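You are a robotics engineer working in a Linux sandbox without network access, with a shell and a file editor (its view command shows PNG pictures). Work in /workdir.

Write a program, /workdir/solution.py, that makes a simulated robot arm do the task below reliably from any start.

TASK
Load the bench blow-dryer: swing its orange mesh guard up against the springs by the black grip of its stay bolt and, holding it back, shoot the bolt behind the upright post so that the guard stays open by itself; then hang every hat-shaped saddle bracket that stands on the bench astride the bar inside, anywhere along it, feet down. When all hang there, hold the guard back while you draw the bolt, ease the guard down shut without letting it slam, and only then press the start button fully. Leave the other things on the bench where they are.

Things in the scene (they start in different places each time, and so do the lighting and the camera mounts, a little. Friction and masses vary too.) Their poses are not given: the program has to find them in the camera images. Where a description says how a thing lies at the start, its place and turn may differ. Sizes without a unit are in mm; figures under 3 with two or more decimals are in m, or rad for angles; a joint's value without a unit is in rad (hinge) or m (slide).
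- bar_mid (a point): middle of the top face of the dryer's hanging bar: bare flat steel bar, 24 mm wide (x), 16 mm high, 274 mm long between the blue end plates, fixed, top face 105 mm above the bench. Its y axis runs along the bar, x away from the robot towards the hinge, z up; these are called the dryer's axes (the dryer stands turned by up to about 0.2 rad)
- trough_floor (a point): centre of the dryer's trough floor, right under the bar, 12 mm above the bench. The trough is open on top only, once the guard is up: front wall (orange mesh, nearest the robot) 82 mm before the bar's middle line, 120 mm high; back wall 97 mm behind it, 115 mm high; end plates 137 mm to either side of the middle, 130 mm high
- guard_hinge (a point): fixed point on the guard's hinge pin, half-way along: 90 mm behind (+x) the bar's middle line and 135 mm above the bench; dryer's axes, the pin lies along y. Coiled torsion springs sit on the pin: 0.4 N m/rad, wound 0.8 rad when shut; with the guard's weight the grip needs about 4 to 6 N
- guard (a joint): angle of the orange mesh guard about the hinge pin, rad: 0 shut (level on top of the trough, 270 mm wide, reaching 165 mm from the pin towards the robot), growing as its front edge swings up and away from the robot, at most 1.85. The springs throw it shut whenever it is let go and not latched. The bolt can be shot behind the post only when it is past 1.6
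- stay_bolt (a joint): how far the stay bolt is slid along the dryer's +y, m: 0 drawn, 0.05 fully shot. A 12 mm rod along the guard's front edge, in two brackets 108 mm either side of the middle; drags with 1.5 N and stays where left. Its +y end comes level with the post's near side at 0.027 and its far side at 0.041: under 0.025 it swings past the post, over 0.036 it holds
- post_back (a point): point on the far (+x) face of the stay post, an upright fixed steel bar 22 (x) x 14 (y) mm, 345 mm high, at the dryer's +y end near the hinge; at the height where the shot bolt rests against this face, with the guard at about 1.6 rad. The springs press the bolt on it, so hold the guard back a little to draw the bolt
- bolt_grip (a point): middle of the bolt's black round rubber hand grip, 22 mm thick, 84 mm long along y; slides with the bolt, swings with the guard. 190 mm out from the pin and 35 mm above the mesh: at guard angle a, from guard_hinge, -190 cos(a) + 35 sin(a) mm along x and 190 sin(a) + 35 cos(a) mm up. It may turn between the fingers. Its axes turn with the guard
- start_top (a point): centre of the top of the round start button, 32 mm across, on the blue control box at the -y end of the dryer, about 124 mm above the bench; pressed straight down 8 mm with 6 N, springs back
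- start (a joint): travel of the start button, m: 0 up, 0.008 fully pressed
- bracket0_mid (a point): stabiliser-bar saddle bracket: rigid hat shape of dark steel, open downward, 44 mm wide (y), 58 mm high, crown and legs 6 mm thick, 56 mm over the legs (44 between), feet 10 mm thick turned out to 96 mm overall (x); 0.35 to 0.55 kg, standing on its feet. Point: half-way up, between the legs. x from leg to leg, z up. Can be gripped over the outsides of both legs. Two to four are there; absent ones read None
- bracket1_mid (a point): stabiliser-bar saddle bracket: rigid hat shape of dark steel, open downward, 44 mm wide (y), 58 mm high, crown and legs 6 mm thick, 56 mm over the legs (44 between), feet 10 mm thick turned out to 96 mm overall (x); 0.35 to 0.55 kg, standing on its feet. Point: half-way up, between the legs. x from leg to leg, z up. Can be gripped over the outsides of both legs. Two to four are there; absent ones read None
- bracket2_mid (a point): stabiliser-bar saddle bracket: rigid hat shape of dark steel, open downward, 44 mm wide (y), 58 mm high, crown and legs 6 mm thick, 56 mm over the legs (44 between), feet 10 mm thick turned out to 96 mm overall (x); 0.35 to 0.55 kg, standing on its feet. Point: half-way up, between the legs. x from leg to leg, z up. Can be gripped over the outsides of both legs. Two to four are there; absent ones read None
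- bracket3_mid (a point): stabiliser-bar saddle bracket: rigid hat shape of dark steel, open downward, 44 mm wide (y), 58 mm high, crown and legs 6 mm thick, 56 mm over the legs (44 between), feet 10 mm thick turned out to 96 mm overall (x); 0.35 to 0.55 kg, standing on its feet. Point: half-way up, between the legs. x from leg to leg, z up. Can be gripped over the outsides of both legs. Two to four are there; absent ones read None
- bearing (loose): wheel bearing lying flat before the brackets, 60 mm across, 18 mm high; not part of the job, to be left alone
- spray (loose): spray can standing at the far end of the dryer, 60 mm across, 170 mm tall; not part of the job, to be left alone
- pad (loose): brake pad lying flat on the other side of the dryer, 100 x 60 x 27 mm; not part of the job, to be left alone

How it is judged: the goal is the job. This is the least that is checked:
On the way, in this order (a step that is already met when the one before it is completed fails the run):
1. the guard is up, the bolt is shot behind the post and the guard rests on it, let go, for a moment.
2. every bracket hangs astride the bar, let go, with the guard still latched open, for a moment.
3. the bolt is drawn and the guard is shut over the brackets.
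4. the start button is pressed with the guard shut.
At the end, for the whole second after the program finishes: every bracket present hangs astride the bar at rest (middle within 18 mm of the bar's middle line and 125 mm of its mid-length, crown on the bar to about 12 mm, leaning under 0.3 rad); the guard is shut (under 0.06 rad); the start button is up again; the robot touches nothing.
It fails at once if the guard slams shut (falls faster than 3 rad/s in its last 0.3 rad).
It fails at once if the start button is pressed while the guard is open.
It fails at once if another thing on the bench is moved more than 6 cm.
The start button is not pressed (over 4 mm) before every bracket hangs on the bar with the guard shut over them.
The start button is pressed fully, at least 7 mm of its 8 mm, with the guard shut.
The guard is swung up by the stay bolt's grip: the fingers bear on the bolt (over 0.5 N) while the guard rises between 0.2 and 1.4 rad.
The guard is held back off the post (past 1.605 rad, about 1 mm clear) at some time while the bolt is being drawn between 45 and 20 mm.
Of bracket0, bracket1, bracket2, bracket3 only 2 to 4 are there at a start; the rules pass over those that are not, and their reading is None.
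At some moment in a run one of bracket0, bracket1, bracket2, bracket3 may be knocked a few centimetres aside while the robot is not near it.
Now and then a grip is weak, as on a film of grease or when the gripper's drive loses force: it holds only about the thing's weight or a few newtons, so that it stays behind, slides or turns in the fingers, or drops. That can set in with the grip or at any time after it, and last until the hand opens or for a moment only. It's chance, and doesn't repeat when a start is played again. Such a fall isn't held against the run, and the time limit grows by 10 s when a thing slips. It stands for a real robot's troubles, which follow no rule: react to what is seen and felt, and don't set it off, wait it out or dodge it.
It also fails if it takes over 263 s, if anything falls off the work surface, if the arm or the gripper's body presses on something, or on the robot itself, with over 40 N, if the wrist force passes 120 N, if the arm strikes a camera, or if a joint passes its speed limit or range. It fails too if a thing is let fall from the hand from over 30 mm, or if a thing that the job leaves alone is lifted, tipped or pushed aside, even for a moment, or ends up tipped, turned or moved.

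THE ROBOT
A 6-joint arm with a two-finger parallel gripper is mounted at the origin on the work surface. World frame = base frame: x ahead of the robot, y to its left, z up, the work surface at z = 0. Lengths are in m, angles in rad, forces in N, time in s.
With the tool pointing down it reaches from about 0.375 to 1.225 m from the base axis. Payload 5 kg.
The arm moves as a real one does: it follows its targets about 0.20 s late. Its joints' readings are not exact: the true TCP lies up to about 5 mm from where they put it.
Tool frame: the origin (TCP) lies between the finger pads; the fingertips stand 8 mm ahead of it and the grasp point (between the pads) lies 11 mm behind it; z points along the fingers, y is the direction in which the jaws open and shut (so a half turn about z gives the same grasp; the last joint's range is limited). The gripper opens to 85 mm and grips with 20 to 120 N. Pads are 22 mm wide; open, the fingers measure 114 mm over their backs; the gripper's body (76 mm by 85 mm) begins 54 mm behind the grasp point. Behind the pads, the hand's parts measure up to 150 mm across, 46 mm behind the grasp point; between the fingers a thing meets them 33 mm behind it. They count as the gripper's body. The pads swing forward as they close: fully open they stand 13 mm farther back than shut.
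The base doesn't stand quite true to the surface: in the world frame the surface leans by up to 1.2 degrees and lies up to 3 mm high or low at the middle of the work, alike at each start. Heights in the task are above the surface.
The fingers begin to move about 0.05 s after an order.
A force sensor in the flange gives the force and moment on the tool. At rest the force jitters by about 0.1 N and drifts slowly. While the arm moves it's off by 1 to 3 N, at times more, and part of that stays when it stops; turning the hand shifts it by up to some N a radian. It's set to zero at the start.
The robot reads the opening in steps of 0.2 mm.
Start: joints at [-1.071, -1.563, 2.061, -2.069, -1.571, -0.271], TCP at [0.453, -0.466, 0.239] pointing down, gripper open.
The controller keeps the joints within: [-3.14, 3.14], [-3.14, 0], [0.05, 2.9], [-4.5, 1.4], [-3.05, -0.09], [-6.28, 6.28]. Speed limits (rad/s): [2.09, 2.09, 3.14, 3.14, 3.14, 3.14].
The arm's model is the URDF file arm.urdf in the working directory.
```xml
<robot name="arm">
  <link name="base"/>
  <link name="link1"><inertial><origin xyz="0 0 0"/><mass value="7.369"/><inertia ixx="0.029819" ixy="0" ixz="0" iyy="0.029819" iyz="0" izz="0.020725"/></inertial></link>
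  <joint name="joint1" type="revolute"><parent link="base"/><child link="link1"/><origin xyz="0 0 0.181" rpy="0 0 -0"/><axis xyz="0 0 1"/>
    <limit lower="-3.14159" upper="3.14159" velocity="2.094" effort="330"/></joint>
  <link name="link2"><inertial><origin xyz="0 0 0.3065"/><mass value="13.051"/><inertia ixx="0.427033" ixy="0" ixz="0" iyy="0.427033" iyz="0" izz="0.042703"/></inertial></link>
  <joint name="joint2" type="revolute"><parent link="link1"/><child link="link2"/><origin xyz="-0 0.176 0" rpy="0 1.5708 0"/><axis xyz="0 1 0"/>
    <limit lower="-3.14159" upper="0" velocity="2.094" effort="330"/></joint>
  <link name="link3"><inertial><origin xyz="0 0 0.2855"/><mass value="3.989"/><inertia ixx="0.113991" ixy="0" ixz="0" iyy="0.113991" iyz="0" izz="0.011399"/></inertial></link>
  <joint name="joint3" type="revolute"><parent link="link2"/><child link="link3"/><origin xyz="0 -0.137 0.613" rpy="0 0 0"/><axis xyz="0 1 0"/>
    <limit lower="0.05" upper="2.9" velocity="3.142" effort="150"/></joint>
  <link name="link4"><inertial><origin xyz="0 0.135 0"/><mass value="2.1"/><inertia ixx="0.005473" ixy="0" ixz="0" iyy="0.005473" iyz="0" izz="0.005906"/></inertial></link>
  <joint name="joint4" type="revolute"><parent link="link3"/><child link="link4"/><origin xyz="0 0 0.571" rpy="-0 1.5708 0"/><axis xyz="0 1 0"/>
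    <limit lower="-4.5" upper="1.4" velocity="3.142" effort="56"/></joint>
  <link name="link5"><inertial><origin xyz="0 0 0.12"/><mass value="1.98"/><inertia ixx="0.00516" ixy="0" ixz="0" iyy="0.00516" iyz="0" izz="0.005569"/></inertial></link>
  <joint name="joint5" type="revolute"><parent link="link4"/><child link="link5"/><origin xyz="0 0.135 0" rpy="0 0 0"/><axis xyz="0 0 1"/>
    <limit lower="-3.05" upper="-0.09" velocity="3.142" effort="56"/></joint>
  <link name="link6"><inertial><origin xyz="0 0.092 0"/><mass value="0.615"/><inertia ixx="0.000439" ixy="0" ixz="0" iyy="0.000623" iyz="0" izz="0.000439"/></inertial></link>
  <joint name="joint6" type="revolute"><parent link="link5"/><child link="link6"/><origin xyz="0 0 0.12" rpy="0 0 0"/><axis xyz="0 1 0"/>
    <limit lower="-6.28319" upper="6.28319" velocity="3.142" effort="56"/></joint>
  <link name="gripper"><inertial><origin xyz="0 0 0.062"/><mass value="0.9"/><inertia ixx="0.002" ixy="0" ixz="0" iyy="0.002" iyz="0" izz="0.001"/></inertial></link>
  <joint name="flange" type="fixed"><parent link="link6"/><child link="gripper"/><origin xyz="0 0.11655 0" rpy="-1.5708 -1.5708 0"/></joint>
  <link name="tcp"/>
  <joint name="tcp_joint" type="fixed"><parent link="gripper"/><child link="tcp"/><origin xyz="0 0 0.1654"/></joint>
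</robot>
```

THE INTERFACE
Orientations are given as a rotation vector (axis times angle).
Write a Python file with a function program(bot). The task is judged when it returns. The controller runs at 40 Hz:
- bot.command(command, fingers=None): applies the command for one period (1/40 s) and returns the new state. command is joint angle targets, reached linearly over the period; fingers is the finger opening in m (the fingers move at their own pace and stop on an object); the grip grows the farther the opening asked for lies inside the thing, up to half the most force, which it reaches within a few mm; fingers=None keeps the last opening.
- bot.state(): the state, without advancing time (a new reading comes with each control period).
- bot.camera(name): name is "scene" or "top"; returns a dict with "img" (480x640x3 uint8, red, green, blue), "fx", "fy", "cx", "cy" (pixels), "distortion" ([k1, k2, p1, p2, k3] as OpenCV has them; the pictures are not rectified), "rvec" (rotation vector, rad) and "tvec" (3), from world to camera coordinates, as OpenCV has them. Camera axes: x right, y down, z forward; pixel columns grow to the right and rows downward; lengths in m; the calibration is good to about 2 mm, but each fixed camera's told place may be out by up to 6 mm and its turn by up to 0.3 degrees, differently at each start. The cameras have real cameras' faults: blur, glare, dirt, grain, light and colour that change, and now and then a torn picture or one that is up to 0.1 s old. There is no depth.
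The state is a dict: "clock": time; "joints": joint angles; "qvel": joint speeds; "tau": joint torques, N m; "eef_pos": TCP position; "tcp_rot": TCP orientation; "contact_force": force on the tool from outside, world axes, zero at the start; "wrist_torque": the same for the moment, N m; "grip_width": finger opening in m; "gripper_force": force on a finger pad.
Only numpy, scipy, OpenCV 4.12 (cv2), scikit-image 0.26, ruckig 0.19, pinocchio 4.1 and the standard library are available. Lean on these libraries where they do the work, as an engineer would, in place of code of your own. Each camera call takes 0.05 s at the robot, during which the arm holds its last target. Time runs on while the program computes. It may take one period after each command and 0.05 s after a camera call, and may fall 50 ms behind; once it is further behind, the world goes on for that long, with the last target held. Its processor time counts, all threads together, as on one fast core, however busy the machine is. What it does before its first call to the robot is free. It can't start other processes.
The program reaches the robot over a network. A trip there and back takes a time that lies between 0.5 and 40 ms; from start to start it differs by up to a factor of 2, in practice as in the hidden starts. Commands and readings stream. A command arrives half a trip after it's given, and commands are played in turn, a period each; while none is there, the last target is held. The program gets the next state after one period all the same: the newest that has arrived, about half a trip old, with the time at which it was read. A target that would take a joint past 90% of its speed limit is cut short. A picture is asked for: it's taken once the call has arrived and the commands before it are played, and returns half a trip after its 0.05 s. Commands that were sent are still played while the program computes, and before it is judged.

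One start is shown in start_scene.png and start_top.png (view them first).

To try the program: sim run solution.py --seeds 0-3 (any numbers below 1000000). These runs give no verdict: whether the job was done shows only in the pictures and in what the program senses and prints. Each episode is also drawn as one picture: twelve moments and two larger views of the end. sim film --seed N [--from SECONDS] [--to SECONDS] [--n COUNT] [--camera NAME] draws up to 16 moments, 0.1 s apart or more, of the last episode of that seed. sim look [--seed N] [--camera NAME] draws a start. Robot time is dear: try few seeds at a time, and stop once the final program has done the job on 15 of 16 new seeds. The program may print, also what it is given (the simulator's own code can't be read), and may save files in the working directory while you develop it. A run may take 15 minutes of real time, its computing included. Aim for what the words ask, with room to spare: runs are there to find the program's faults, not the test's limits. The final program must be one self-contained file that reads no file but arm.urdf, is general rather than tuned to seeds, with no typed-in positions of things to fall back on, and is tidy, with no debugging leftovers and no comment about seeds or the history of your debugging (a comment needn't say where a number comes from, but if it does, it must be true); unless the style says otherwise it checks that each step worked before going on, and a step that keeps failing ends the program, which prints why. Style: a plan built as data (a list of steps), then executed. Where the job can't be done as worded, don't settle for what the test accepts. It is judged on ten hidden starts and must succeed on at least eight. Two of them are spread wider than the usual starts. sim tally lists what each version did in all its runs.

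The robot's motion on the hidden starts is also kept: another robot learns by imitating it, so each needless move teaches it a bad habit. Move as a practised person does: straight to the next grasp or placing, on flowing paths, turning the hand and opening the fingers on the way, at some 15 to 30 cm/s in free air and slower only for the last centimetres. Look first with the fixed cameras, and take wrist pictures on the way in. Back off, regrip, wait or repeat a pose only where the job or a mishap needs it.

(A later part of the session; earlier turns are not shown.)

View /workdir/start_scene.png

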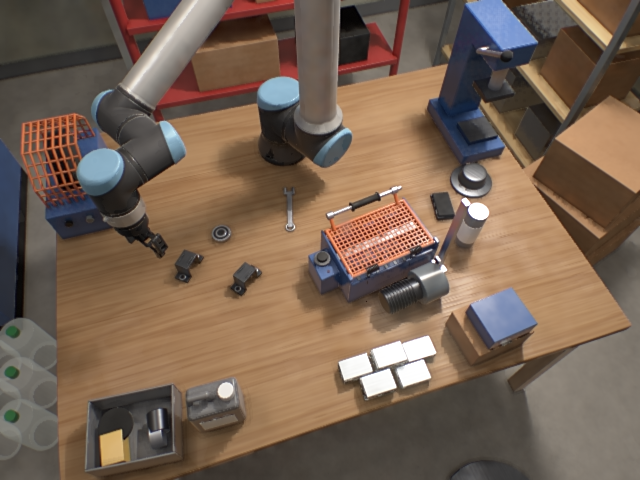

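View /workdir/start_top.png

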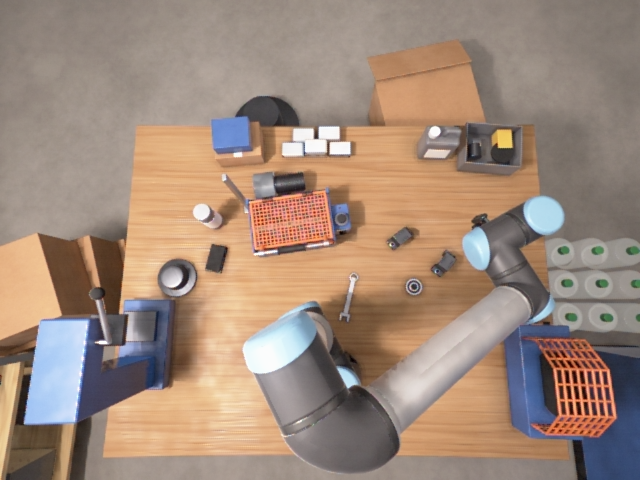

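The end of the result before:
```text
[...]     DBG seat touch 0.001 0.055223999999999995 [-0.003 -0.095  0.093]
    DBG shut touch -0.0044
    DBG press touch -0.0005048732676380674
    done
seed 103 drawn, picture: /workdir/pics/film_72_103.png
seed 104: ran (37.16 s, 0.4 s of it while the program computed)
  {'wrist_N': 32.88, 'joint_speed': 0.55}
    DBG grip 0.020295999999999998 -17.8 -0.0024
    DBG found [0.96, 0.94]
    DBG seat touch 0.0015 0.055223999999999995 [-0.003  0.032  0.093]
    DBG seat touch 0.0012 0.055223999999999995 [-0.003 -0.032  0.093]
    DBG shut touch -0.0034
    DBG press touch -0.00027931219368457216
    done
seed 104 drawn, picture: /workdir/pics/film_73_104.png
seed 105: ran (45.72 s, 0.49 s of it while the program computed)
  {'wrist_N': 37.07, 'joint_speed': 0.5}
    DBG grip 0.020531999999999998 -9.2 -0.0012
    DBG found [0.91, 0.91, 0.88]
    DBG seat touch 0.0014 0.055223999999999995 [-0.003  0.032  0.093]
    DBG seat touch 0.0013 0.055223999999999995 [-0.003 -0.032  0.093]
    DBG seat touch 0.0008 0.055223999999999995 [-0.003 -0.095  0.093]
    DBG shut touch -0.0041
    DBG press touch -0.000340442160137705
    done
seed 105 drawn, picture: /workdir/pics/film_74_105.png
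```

```bash
cd /workdir; cat solution.py > dev/ease.py; cat >> dev/ease.py <<'E'

def probe(job):
    arm=job.arm
    job.brackets=[Bracket(s.place,job.first_view[0],1) for s in job.search.result()]
    p=min(job.brackets,key=lambda b:b.place.y).place
    g=make_pose((p.x,p.y,GRASP_Z),p.yaw,near=arm.pose[3])
    arm.move([Via(at_height(g,.16),FAST,.05),Via(g,NEAR)]);arm.settle()
    for o in (.048,.054,.0545,.055,.0552,.0554,.0556,.0558,.056,.06,.0556,.0553,.055,.0545,.054,.053,.052,.06,.0545,.06,.054):
        arm.opening=o;arm.wait(.35);print(o,round(arm.width,5),round(arm.state['gripper_force'],1))
PLAN=[SURVEY,Step('p',probe)]
E
sim run dev/ease.py --seeds 104
```

```text
seed 104: ran (12.67 s, 0.77 s of it while the program computed)
  peaks (forces smoothed over 0.04 s; joint_speed as a share of its limit): {'wrist_N': 13.31, 'joint_speed': 0.32}
  printed:
      0.0 s  look over the bench
      0.0 s  p
    0.048 0.05522 65.1
    0.054 0.05522 65.1
    0.0545 0.05522 65.1
    0.055 0.05522 65.1
    0.0552 0.05546 55.3
    0.0554 0.05546 41.5
    0.0556 0.0557 27.8
    0.0558 0.05593 14.6
    0.056 0.05593 5.3
    0.06 0.05994 0.0
    0.0556 0.05593 13.9
    0.0553 0.0557 23.9
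    0.055 0.0557 34.1
    0.0545 0.05546 51.1
    0.054 0.05522 62.0
    0.053 0.05522 62.0
    0.052 0.05522 62.0
    0.06 0.05994 0.0
    0.0545 0.05546 51.4
    0.06 0.05994 0.0
    0.054 0.05522 65.0
    done
seed 104 drawn, picture: /workdir/pics/film_75_104.png
1 run
```

```bash
cd /workdir; python - <<'E'
s=open('solution.py').read()
s=s.replace("0.085, 0.048, 0.054, 0.074","0.085, 0.048, 0.0555, 0.074")
s=s.replace("return self.width > self.opening + 0.0005",'return self.width > self.opening + 0.0005 or self.state["gripper_force"] > 2')
open('solution.py','w').write(s)
E
cat > dev/inject.py <<'E'

_tick=Arm.tick; _Jinit=Job.__init__; J={}; ST={'n':0,'active':None}
def _ji(self,bot): _Jinit(self,bot); J['j']=self
Job.__init__=_ji
def _t(self,pose=None):
    job=J['j'];keep=self.opening
    if job.dryer is not None:
        x,y,z=job.dryer.local(self.point)
        carrying=keep<.056 and keep>.04 and self.state['gripper_force']>20
        if FAULTS and not ST['active']:
            f=FAULTS[0]
            if (f=='bench' and carrying and z>.13 and y<-.25 or f=='bar' and carrying and y>-.06 and z>.19 or f=='descent' and carrying and y>-.12 and z<.17
                or f=='weak' and carrying and z<.05 or f=='slide' and carrying and z>.15 or f=='bolt' and keep==ROD_CLAMP and z>.3 and x>.14 or f=='knock'):
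                ST['active']=FAULTS.pop(0);ST['n']=0;print('   INJECT',f)
        a=ST['active']
        if a: ST['n']+=1
        if a in('bench','bar','descent'):
            if ST['n']<12:
                self.bot.force_fingers=.058
            else: ST['active']=None
        if a=='slide':
            if ST['n']<3: self.bot.force_fingers=.0565
            else: ST['active']=None
        if a=='weak':
            if keep<.056: self.bot.force_fingers=.0558
            else: ST['active']=None
        if a=='bolt':
            if keep==ROD_CLAMP: self.bot.force_fingers=.0245
            else: ST['active']=None
    _tick(self,pose);self.bot.force_fingers=None
Arm.tick=_t
_p=program
def program(bot):
    class B:
        force_fingers=None
        state=staticmethod(bot.state);camera=staticmethod(bot.camera)
        def command(s,q,fingers=None): return bot.command(q,fingers=s.force_fingers or fingers)
    _p(B())
E
cat > dev/inj.sh <<'E'
#!/bin/bash
cd /workdir; (cat solution.py; echo "$2"; cat dev/inject.py dev/wrap.py) > dev/inj.py
sim run dev/inj.py --seeds $1 | grep -v "DBG \(grasp\|post\|plan\|late \[\]\|found\|grip\)\|printed\|^1 run\|choose\|let go"; f=$(ls -t dev/logs/l*.pkl | head -1); mv $f dev/logs/s$1.pkl
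E
chmod +x dev/inj.sh; dev/inj.sh 105 "FAULTS=['bolt','weak','bench','bar','descent','bolt']"; dev/inj.sh 100 "FAULTS=['slide','bar']; recheck=lambda job,view:None"
```

```text
seed 105: ran (20.5 s, 0.82 s of it while the program computed)
  peaks (forces smoothed over 0.04 s; joint_speed as a share of its limit): {'wrist_N': 23.21, 'joint_speed': 0.5}
      0.0 s  look over the bench
      0.0 s  take the grip
      4.4 s  swing the guard up
      6.8 s  shoot the bolt
       INJECT bolt
    DBG slide None 0.055999999999999835
             the grip slid in the fingers
    DBG slide touch 0.00015093837029438138
      9.4 s  rest the bolt on the post
     10.4 s  pick up a bracket
     14.5 s  hang it on the bar
       INJECT weak
    DBG seat weak -0.0265 0.055931999999999996 [ 0.065 -0.288  0.05 ]
             the grip is weak
     15.0 s  set it down and grip it anew
     15.9 s  hang it on the bar
       INJECT bench
    DBG seat weak 0.0961 0.050976 [ 0.033 -0.255  0.179]
             the grip is weak
     17.2 s  set it down and grip it anew
             the bracket slipped out of the fingers
     17.5 s  look for the brackets again
    DBG again [(array([ 0.588, -0.337]), 0.91), (array([ 0.42 , -0.342]), 0.88)]
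    stopped at 'look for the brackets again': a bracket is no longer seen standing on the bench
seed 105 drawn, picture: /workdir/pics/film_76_105.png
seed 100: ran (21.67 s, 0.47 s of it while the program computed)
  peaks (forces smoothed over 0.04 s; joint_speed as a share of its limit): {'wrist_N': 34.35, 'joint_speed': 0.58}
      0.0 s  look over the bench
      0.0 s  take the grip
      4.8 s  swing the guard up
      7.2 s  shoot the bolt
    DBG slide touch 0.038747657209134395
      8.3 s  rest the bolt on the post
      9.3 s  pick up a bracket
             a bracket has moved by 0.035 m
             the bracket is not where it was
     11.8 s  pick up a bracket
     13.9 s  hang it on the bar
       INJECT slide
       INJECT bar
    DBG seat lost 0.0479 0.047908 [-0.003  0.031  0.154]
             the bracket slipped out of the fingers
     16.6 s  feel for it on the bar
    stopped at 'feel for it on the bar': a dropped bracket is in the trough, but not astride the bar
seed 100 drawn, picture: /workdir/pics/film_77_100.png
```

View /workdir/pics/film_76_105.png

```bash
cd /workdir; sim film --seed 100 --from 15.8 --to 21.6 --n 4 --camera top;  python dev/plot.py 100 9 21
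```

View /workdir/pics/film_77_100.png

View /workdir/dev/z.png

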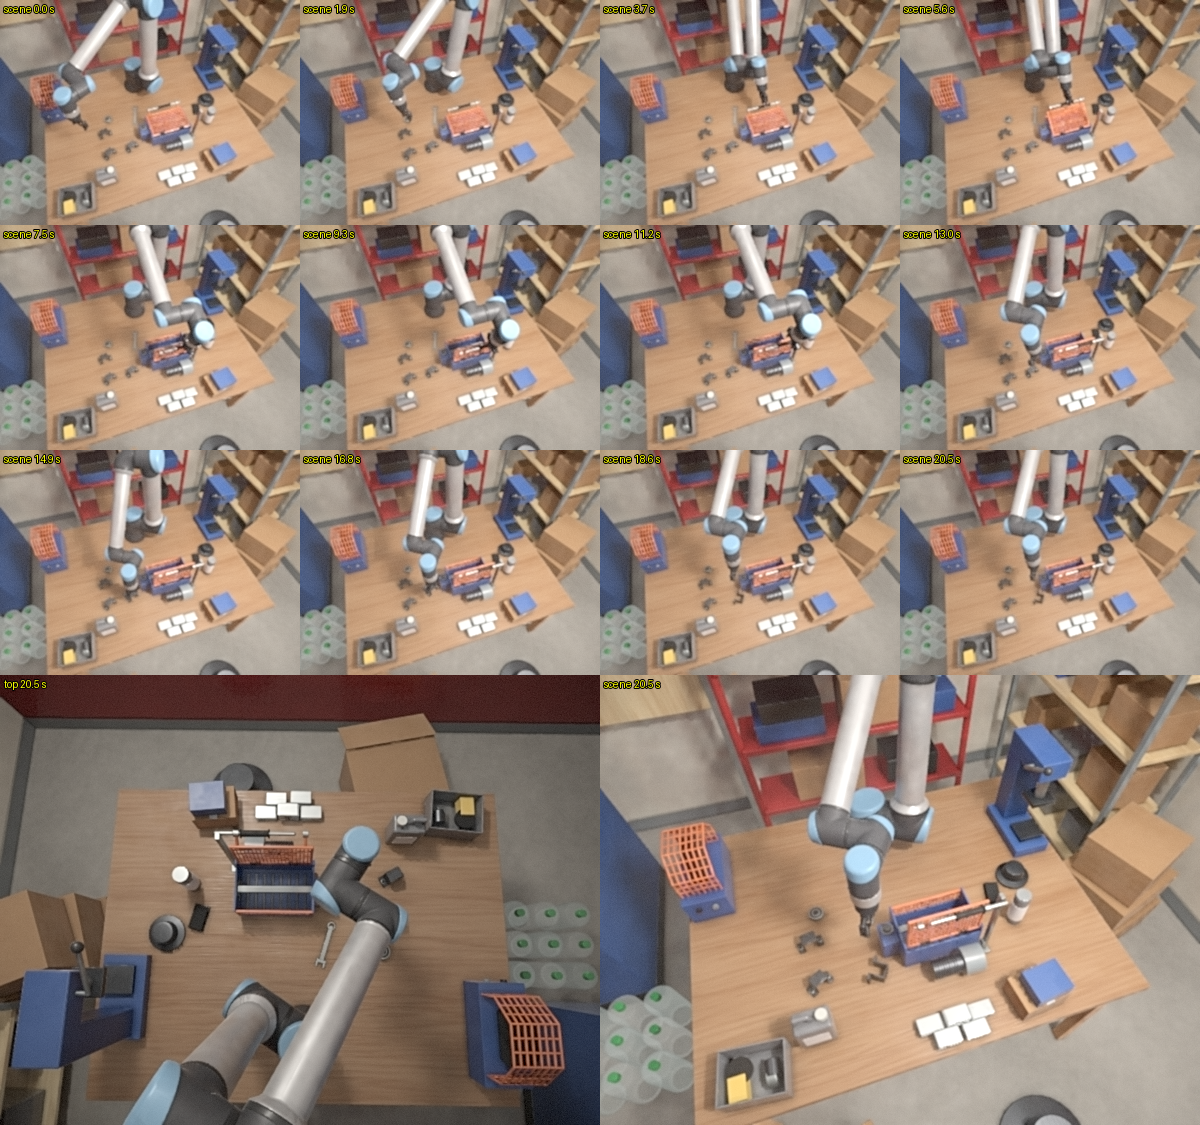

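```text
picture: /workdir/pics/part_3_100.png
```

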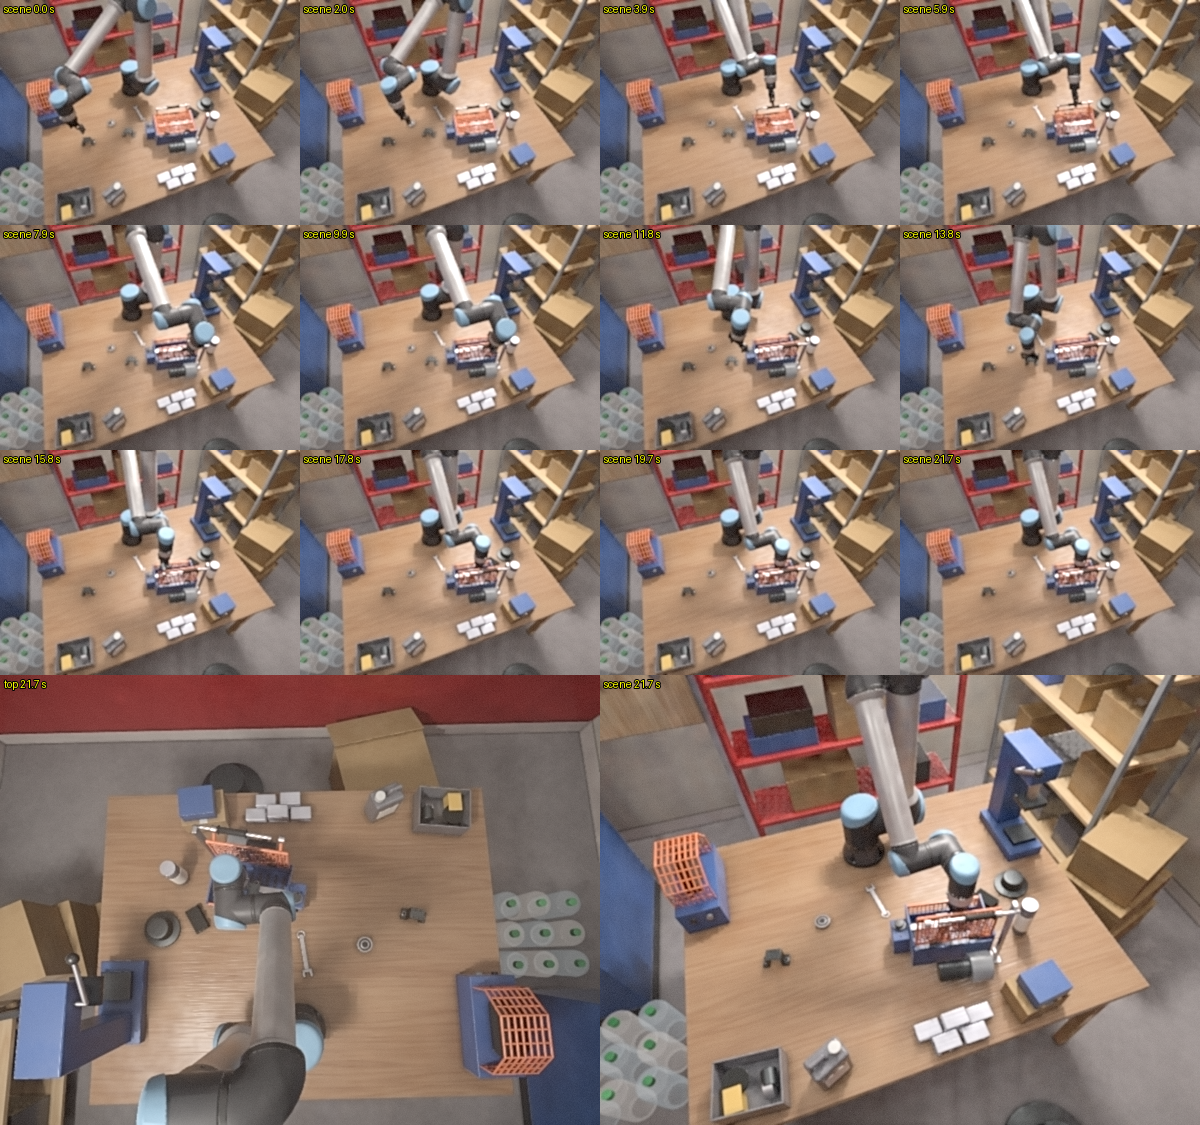

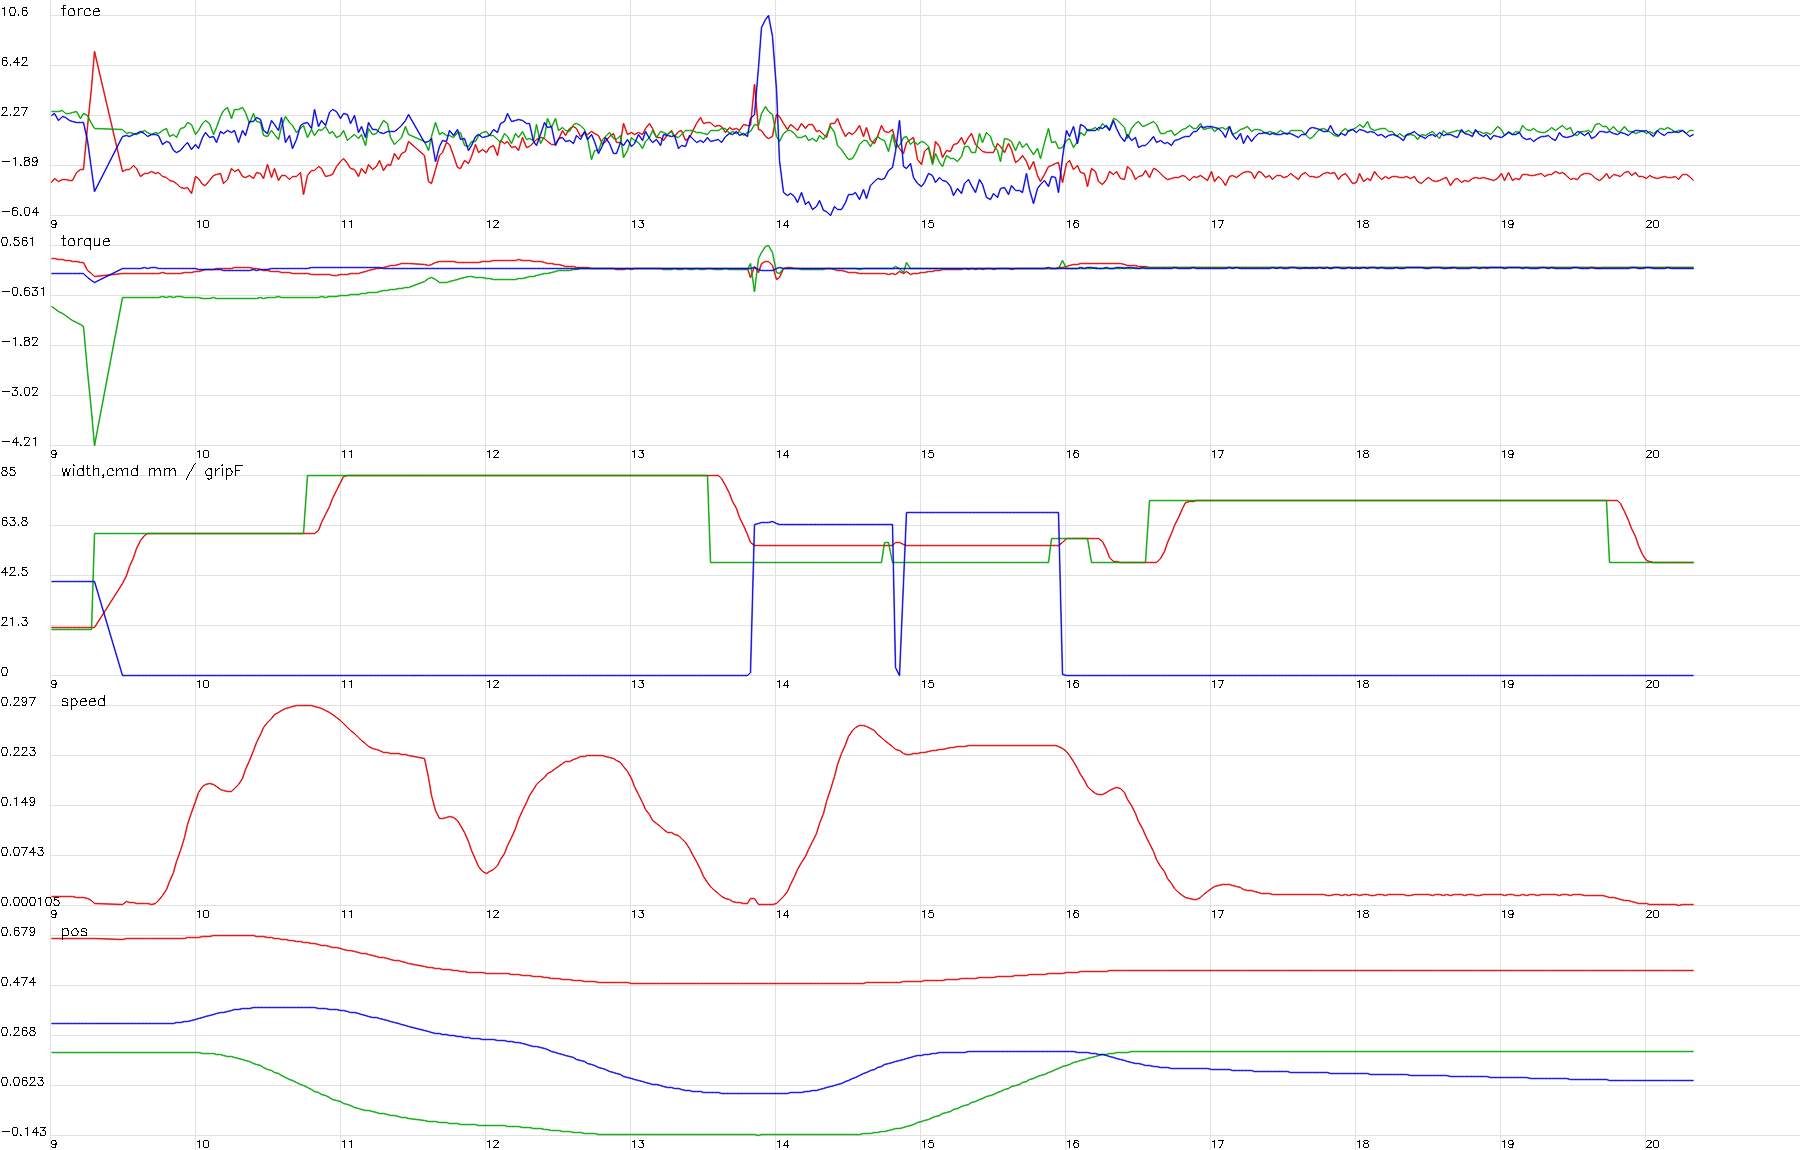

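```bash
cd /workdir; ls -t dev/logs/*.pics | head -3; cat > dev/side.py <<'E'
import sys,pickle,glob,os;sys.path.insert(0,'.')
import numpy as np,cv2,solution as S
P=pickle.load(open(sys.argv[1],'rb'))
V=[S.View([p[2] for p in P[:6] if p[1]==c]) for c in S.CAMERAS];D,sh=S.find_dryer(V)
V=[S.View([p[2] for p in P[-4:] if p[1]==c]) for c in S.CAMERAS]
for v,s in zip(V,sh):v.eye[:2]+=s
SIDE=[np.c_[p[:,0],p[:,2]-.029,p[:,1]+.022] for p in S.HAT]
O=S.Outlines(V,(.55,-.25),(.3,.3))
for xy in S.Task(O.spots()).result():
    a=S.Task(O.search(SIDE,xy,.03,np.arange(40)*np.pi/20)).result();b=S.Task(O.search(S.HAT,xy,.03,np.arange(20)*np.pi/20)).result()
    if a.score>.55:print(xy.round(3),a.place.xy.round(3),round(a.place.yaw,2),round(a.score,2),round(b.score,2))
cv2.imwrite('dev/z.png',cv2.resize(np.hstack([V[0].plan((.55,-.25),(.3,.3),.03,.0025)[...,::-1],np.dstack([O.maps[0]*255]*3),np.dstack([O.maps[1]*255]*3)]).astype(np.uint8),None,fx=2.5,fy=2.5))
E
python dev/side.py $(ls -t dev/logs/l*.pics | sed -n 2p)
```

View /workdir/dev/z.png

```text
dev/logs/l1799218227956.pkl.pics
dev/logs/l1799218174854.pkl.pics
dev/logs/s105.pics
[ 0.575 -0.34 ] [ 0.592 -0.328] 1.41 0.6 0.91
[ 0.43  -0.365] [ 0.413 -0.342] 1.73 0.65 0.88
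[ 0.808 -0.373] [ 0.798 -0.383] 4.71 0.59 0.66
[ 0.408 -0.338] [ 0.413 -0.342] 1.73 0.65 0.88
[ 0.625 -0.16 ] [ 0.608 -0.13 ] 5.65 0.69 0.46
```

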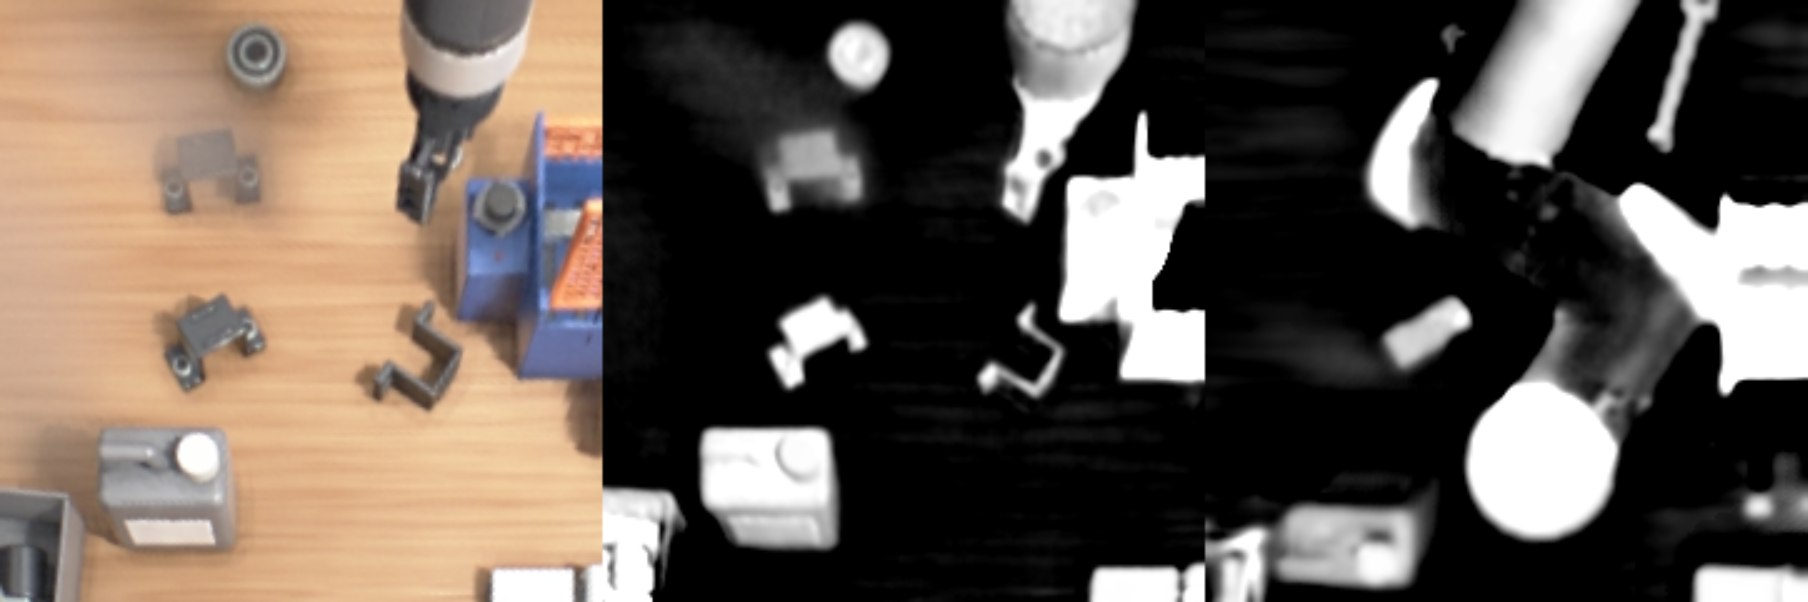

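```bash
cd /workdir; python - <<'E'
import sys,pickle,glob,os;sys.path.insert(0,'.')
import numpy as np,cv2,solution as S
src=open('solution.py').read()
src=src.replace("        parts = [(corners, 1) for corners in shape]\n        model = cv2.GaussianBlur(view.draw(parts, place, (self.HALF,) * 2, self.Z, self.RES, 0), (0, 0), 1.2)",
"        model = cv2.GaussianBlur(view.draw(shape, place, (self.HALF,) * 2, self.Z, self.RES, 0) / 100, (0, 0), 1.2)")
src=src.replace("(model > 0.5).astype","(model > 0.3).astype")
a=src.index("BEARING = [");b=src.index("SEEN, CLEARLY")
src=src[:a]+'''

def outline(parts, sides):
    """How grey a steel thing looks, in percent: fully on top, and less on the sides, which mirror the wood."""
    tops = [corners[corners[:, 2] == corners[:, 2].max()] for corners in parts]
    return [(corners, sides) for corners in parts] + [(corners, 100) for corners in tops]


STANDING = outline(HAT, 75)
LYING = outline([np.c_[p[:, 0], p[:, 2] - 0.029, p[:, 1] + 0.022] for p in HAT], 35)    # crown towards +y
BEARING = outline([np.vstack([disc(0, 0, 0, 30), disc(0, 0, 18, 30)])], 100)
'''+src[b:]
src=src.replace("self.search(HAT,","self.search(STANDING,").replace(".search(HAT, place",".search(STANDING, place")
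open('solution.py','w').write(src)
E
cat > dev/sw.py <<'E'
import sys,pickle;sys.path.insert(0,'.')
import numpy as np,solution as S
A=pickle.load(open('dev/all.pkl','rb'));S.SEEN=.62
for w in(100,75,55,40):
    S.STANDING=S.outline(S.HAT,w);T=[];F=[];E=[]
    for seed,(v,D,f) in A.items():
        g=S.Task(S.find_brackets(v,D)).result();tr=[x.place.xy for x in f if x.score>.735]
        for t in tr: T.append(max([x.score for x in g if np.linalg.norm(x.place.xy-t)<.012]+[0]))
        F+=[x.score for x in g if all(np.linalg.norm(x.place.xy-t)>.012 for t in tr)]
    print(w,np.sort(T)[:7].round(2),np.median(T).round(2),np.sort(F)[-7:].round(2))
P=pickle.load(open('dev/logs/l1799218174854.pkl.pics','rb'))
V=[S.View([p[2] for p in P[-4:] if p[1]==c]) for c in S.CAMERAS]
O=S.Outlines(V,(.55,-.25),(.3,.3))
for w in(50,35,20):
  L=S.outline([np.c_[p[:,0],p[:,2]-.029,p[:,1]+.022] for p in S.HAT],w)
  print(w,[round(float(S.Task(O.search(L,np.array(xy),.06,np.arange(40)*np.pi/20)).result().score),2) for xy in[(.6,-.14),(.59,-.33),(.42,-.34),(.75,-.35),(.42,-.14),(.5,-.03)]])
E
python dev/sw.py
```

```text
100 [0.76 0.78 0.83 0.84 0.85 0.85 0.85] 0.93 [0.68 0.68 0.69 0.7  0.71 0.72 0.72]
75 [0.79 0.84 0.85 0.85 0.85 0.85 0.86] 0.93 [0.68 0.69 0.69 0.7  0.71 0.72 0.72]
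55 [0.81 0.85 0.85 0.86 0.86 0.86 0.87] 0.93 [0.66 0.68 0.69 0.7  0.71 0.71 0.71]
40 [0.82 0.85 0.86 0.86 0.86 0.87 0.88] 0.93 [0.66 0.68 0.69 0.7  0.7  0.71 0.71]
50 [0.81, 0.57, 0.63, 0.58, 0.43, 0.44]
35 [0.83, 0.55, 0.6, 0.54, 0.4, 0.41]
20 [0.86, 0.51, 0.56, 0.47, 0.38, 0.4]
```

```bash
cd /workdir; python - <<'E'
s=open('solution.py').read()
s=s.replace("outline(HAT, 75)","outline(HAT, 45)").replace("for p in HAT], 35)","for p in HAT], 25)")
s=s.replace("SEEN, CLEARLY_SEEN = 0.73, 0.80 ","SEEN, CLEARLY_SEEN = 0.74, 0.80 ")
s=s.replace('''def still_there(''','''def find_lying(views, xy):
    """A bracket that lies on its side not far from xy, if there is one."""
    outlines = Outlines(views, xy, (0.28, 0.28))
    seen = Task(outlines.search(LYING, xy, 0.19, np.arange(40) * np.pi / 20)).result()
    seen = Task(outlines.search(LYING, seen.place.xy, 0.005, seen.place.yaw + np.arange(-2, 3) * 0.04)).result()
    return seen.place if seen.score > SEEN - 0.06 else None


def bare_spots(view, near):
    """Places within easy reach where the bench is bare, the nearest first."""
    spots = [r * np.array([np.cos(a), np.sin(a)]) for r in (0.5, 0.55, 0.6) for a in np.arange(-1.0, -0.1, 0.08)]
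    outlines = Outlines([view], (0.5, -0.28), (0.35, 0.35))
    bare = [xy for xy in spots if (outlines.windows(xy, 0.065)[0] > 0.5).mean() < 0.02]
    return sorted(bare, key=lambda xy: np.linalg.norm(xy - near))


def still_there(''')
s=s.replace('''        cell = np.round((xy - self.corner) / self.RES)
        xy = self.corner + cell * self.RES
        size = 2 * (round(self.HALF / self.RES) + round(reach / self.RES)) + 1
        windows = [cv2.getRectSubPix(grey, (size, size), tuple(cell[::-1])) for grey in self.maps]
''','''        xy = self.corner + np.round((xy - self.corner) / self.RES) * self.RES
        windows = self.windows(xy, self.HALF + reach)
''').replace('''    def correlate(''','''    def windows(self, xy, half):
        size = 2 * round(half / self.RES) + 1
        row, column = (xy - self.corner) / self.RES
        return [cv2.getRectSubPix(grey, (size, size), (column, row)) for grey in self.maps]

    def correlate(''')
s=s.replace('''            return -np.inf
        frames''','''            return -np.inf
        if np.linalg.norm(DATA.oMi[6].translation[:2]) < 0.25:      # too close to the shoulder's singularity
            return -np.inf
        frames''')
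s=s.replace("    gaps = []\n","    gaps = [(spheres[:, 2] - spheres[:, 3]).min() if not loaded else np.inf]     # the bench\n")

a=s.index("        outer = at_height(grasp, 0.165)");b=s.index("        carry, carry_gap")
s=s[:a]+"        fetch, fetch_gap = plan_reach(job, grasp, obstacles, room[i], bracket.doubtful)\n"+s[b:]
s=s.replace('''def paths_to_bar(''','''def plan_reach(job, grasp, obstacles, enough, gently):
    """The way down to a grasp, and its clearance. Gently: slow where a finger might land on the bracket."""
    outer = at_height(grasp, 0.165)
    down = [Via(outer, FAST, 0.08), Via(shifted(grasp, (0, 0, 0.035)), 0.2),
            Via(shifted(grasp, (0, 0, 0.017)), TOUCH if gently else NEAR), Via(grasp, NEAR)]
    return choose_path([way + down for way in paths_to(job, outer)], job.arm.pose, job.arm.q, obstacles, enough)


def paths_to_bar(''')

a=s.index("def look_again");b=s.index("SURVEY = Step(")
s=s[:a]+'''def look_again(job):
    """Lift the hand out of the cameras' way and search the whole bench anew."""
    arm = job.arm
    arm.release(BRACKET_RELEASE)
    arm.wait_until_open()
    here, lookout = arm.pose[:2], at_height(arm.pose, max(arm.pose[2], 0.26))
    x, y, _ = job.dryer.local(lookout[:3])
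    if abs(lookout[5]) > 0.3 and (x < 0.05 or y < -0.3):
        lookout[5] = 0.0
    arm.move([Via(at_height(arm.pose, max(arm.pose[2], LIFT_Z)), FAST, 0.04), Via(lookout)], bump=np.inf)
    arm.settle(0.01)
    views = job.look(3)
    found = Task(find_brackets(views, job.dryer)).result()
    print("DBG again", [(s.place.xy.round(3), round(float(s.score), 2)) for s in found])
    job.search = None
    before, job.brackets = job.brackets, []
    for seen in found[:len(before)]:
        moved = all(np.linalg.norm(seen.place.xy - b.place.xy) > 0.015 for b in before)
        job.brackets.append(Bracket(seen.place, views[0], seen.score, doubtful=moved))
    unseen = [b for b in before if all(np.linalg.norm(b.place.xy - n.place.xy) > 0.03 for n in job.brackets)]
    job.brackets += [b for b in unseen if still_there(b.place, b.view, views[0])]
    if len(job.brackets) >= len(before):
        return nearest_bracket(job)
    lying = find_lying(views, here)
    if lying is None:
        raise Failed("a bracket is lost: it is not seen on the bench, on its feet or on its side")
    return [Step("stand a fallen bracket up", stand_up, (lying, views[0]))]


def plan_turn(job, lying, spots):
    """How to take a lying bracket, where to put it, and whether it then stands.

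    Taken from its crown's side, a quarter turn about the jaws stands it up. If there is no room on that
    side, it is only moved into the open, still lying.
    """
    arm, obstacles = job.arm, job.obstacles()
    for lean in (-0.6, -0.45, -0.8, 0.0, 0.35, 0.6):
        grasp = make_pose(lying.world((0, GRASP_Z - 0.029, LYING_Z)), lying.yaw, 0.0, lean, arm.pose[3])
        reach, gap = plan_reach(job, grasp, obstacles, ROOM / 2, gently=True)
        if gap < ROOM / 4:
            continue
        stands, crown = lean < 0, np.sign(np.cos(grasp[3] - lying.yaw))
        for xy, turn in itertools.product(spots[:6], sorted(np.arange(-4, 4) * np.pi / 4, key=abs)):
            put = np.r_[xy, GRASP_Z if stands else LYING_Z, grasp[3] + turn, 0.0, grasp[5] + stands * crown * np.pi / 2]
            crown_way = crown * Place(0, 0, put[3]).axes[:2, 1]
            hand_way = -rotation(put)[:2, 2] if stands else crown_way
            if hand_way @ xy > 0:       # the hand is to lean towards the robot, where the bench holds nothing tall
                continue
            vias = [Via(at_height(grasp, LIFT_Z), 0.2, 0.04), Via(at_height(put, LIFT_Z), FAST, 0.04),
                    Via(shifted(put, (0, 0, 0.01)), NEAR), Via(shifted(put, (0, 0, -0.01)), TOUCH)]
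            if clearance(curve(grasp, vias[:-1], 0.02)[0], inverse(grasp, arm.q), obstacles) > gap / 2:
                return reach, vias
    raise Failed("there is no room to stand a fallen bracket up")


def stand_up(job, lying, view):
    arm = job.arm
    reach, vias = plan_turn(job, lying, bare_spots(view, lying.xy))
    job.brackets.append(Bracket(lying, view, 0.0))
    print("DBG stand", lying, reach[-1].pose.round(2), vias[-1].pose.round(2))
    arm.opening = BRACKET_OPENING
    if arm.move(reach, bump=10):
        raise Mishap("the hand met something", LOOK_AGAIN)
    clamp_bracket(job)
    put = vias[-1].pose
    bench = arm.feel(DOWN, 6.0, lambda: np.linalg.norm(arm.point - put[:3]) < 0.05)
    arm.move(vias, lambda: bench() if arm.holding else "lost", bump=35)
    return [LOOK_AGAIN]


'''+s[b:]
s=s.replace('''    """How to take a lying bracket, where to put it, and whether it then stands.''','''    """The ways to a lying bracket and on to a bare spot.''')
s=s.replace("GRASP_Z, LIFT_Z, EMPTY_Z, CARRY_Z = 0.039, 0.15, 0.185, 0.21    # heights of the grasp point","LYING_Z, GRASP_Z, LIFT_Z, EMPTY_Z, CARRY_Z = 0.026, 0.039, 0.15, 0.185, 0.21    # heights of the grasp point")

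# loss: where it fell
s=s.replace("    pad_force = deque([FIRM], maxlen=5)\n","    pad_force, trail = deque([FIRM], maxlen=5), deque([arm.point], maxlen=3)\n")
s=s.replace('''        pad_force.append(arm.state["gripper_force"])
''','''        pad_force.append(arm.state["gripper_force"])
        trail.append(arm.point)
''')
s=s.replace('''        x, y, _ = job.dryer.local(arm.point)
        over_bar = abs(x) < 0.02 and y > -0.11
        raise Mishap("the bracket slipped out of the fingers",
                     Step("feel for it on the bar", find_on_bar, (bracket, slot, seat)) if over_bar else LOOK_AGAIN)''',
'''        x, y, _ = job.dryer.local(2 * trail[-1] - trail[0])     # about where it comes down
        on_bar = Step("feel for it on the bar", find_on_bar, (bracket, slot, seat, np.clip(y, -0.1, slot)))
        raise Mishap("the bracket slipped out of the fingers", on_bar if abs(x) < 0.02 and y > -0.13 else LOOK_AGAIN)''')
s=s.replace("def find_on_bar(job, bracket, slot, seat):","def find_on_bar(job, bracket, slot, seat, y):")
s=s.replace('''    short = np.clip(slot - job.dryer.local(arm.pose[:3])[1] + 0.03, 0, slot + 0.1) * (arm.pose[2] > seat[2] + 0.07)
    fallen = shifted(seat, -short * job.dryer.axes[:, 1])''','''    fallen = shifted(seat, (y - slot) * job.dryer.axes[:, 1])''').replace("if short < 0.005:","if slot - y < 0.005:")
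s=s.replace("vias = [Via(at_height(fallen, min(arm.pose[2], seat[2] + 0.06)), NEAR, 0.01), Via(fallen, 0.015)]","vias = [Via(at_height(fallen, min(arm.pose[2], seat[2] + 0.05)), NEAR, 0.01), Via(fallen, 0.015)]")
open('solution.py','w').write(s)
E
sed -i "s/if ST\['n'\]<12:/if ST['n']<6:/; s/force_fingers=.058/force_fingers=.057/" dev/inject.py
dev/inj.sh 105 "FAULTS=['bench','bar','descent','bolt']"; dev/inj.sh 100 "FAULTS=['slide','bar','bench']"
```

```text
seed 105: ran (18.48 s, 1.23 s of it while the program computed)
  peaks (forces smoothed over 0.04 s; joint_speed as a share of its limit): {'wrist_N': 34.97, 'joint_speed': 0.5}
      0.0 s  look over the bench
      0.0 s  take the grip
      4.5 s  swing the guard up
      6.9 s  shoot the bolt
    DBG slide touch 0.04019870323875854
      8.1 s  rest the bolt on the post
      9.1 s  pick up a bracket
     13.2 s  hang it on the bar
       INJECT bench
    DBG seat weak 0.0961 0.047908 [ 0.033 -0.255  0.179]
             the grip is weak
     14.5 s  set it down and grip it anew
             the bracket slipped out of the fingers
     15.0 s  look for the brackets again
    DBG again [(array([ 0.588, -0.337]), 0.94), (array([ 0.423, -0.342]), 0.87)]
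     15.8 s  stand a fallen bracket up
    stopped at 'stand a fallen bracket up': there is no room to stand a fallen bracket up
seed 105 drawn, picture: /workdir/pics/film_78_105.png
seed 100: ran (20.67 s, 0.49 s of it while the program computed)
  peaks (forces smoothed over 0.04 s; joint_speed as a share of its limit): {'wrist_N': 34.32, 'joint_speed': 0.58}
      0.0 s  look over the bench
      0.0 s  take the grip
      4.7 s  swing the guard up
      7.2 s  shoot the bolt
    DBG slide touch 0.0387503821075802
      8.3 s  rest the bolt on the post
             a bracket has moved by 0.035 m
      9.3 s  pick up a bracket
     13.8 s  hang it on the bar
       INJECT slide
       INJECT bar
    DBG seat lost 0.0638 0.047908 [-0.002  0.028  0.176]
             the bracket slipped out of the fingers
     16.4 s  feel for it on the bar
    stopped at 'feel for it on the bar': a dropped bracket lies askew in the trough
seed 100 drawn, picture: /workdir/pics/film_79_100.png
```

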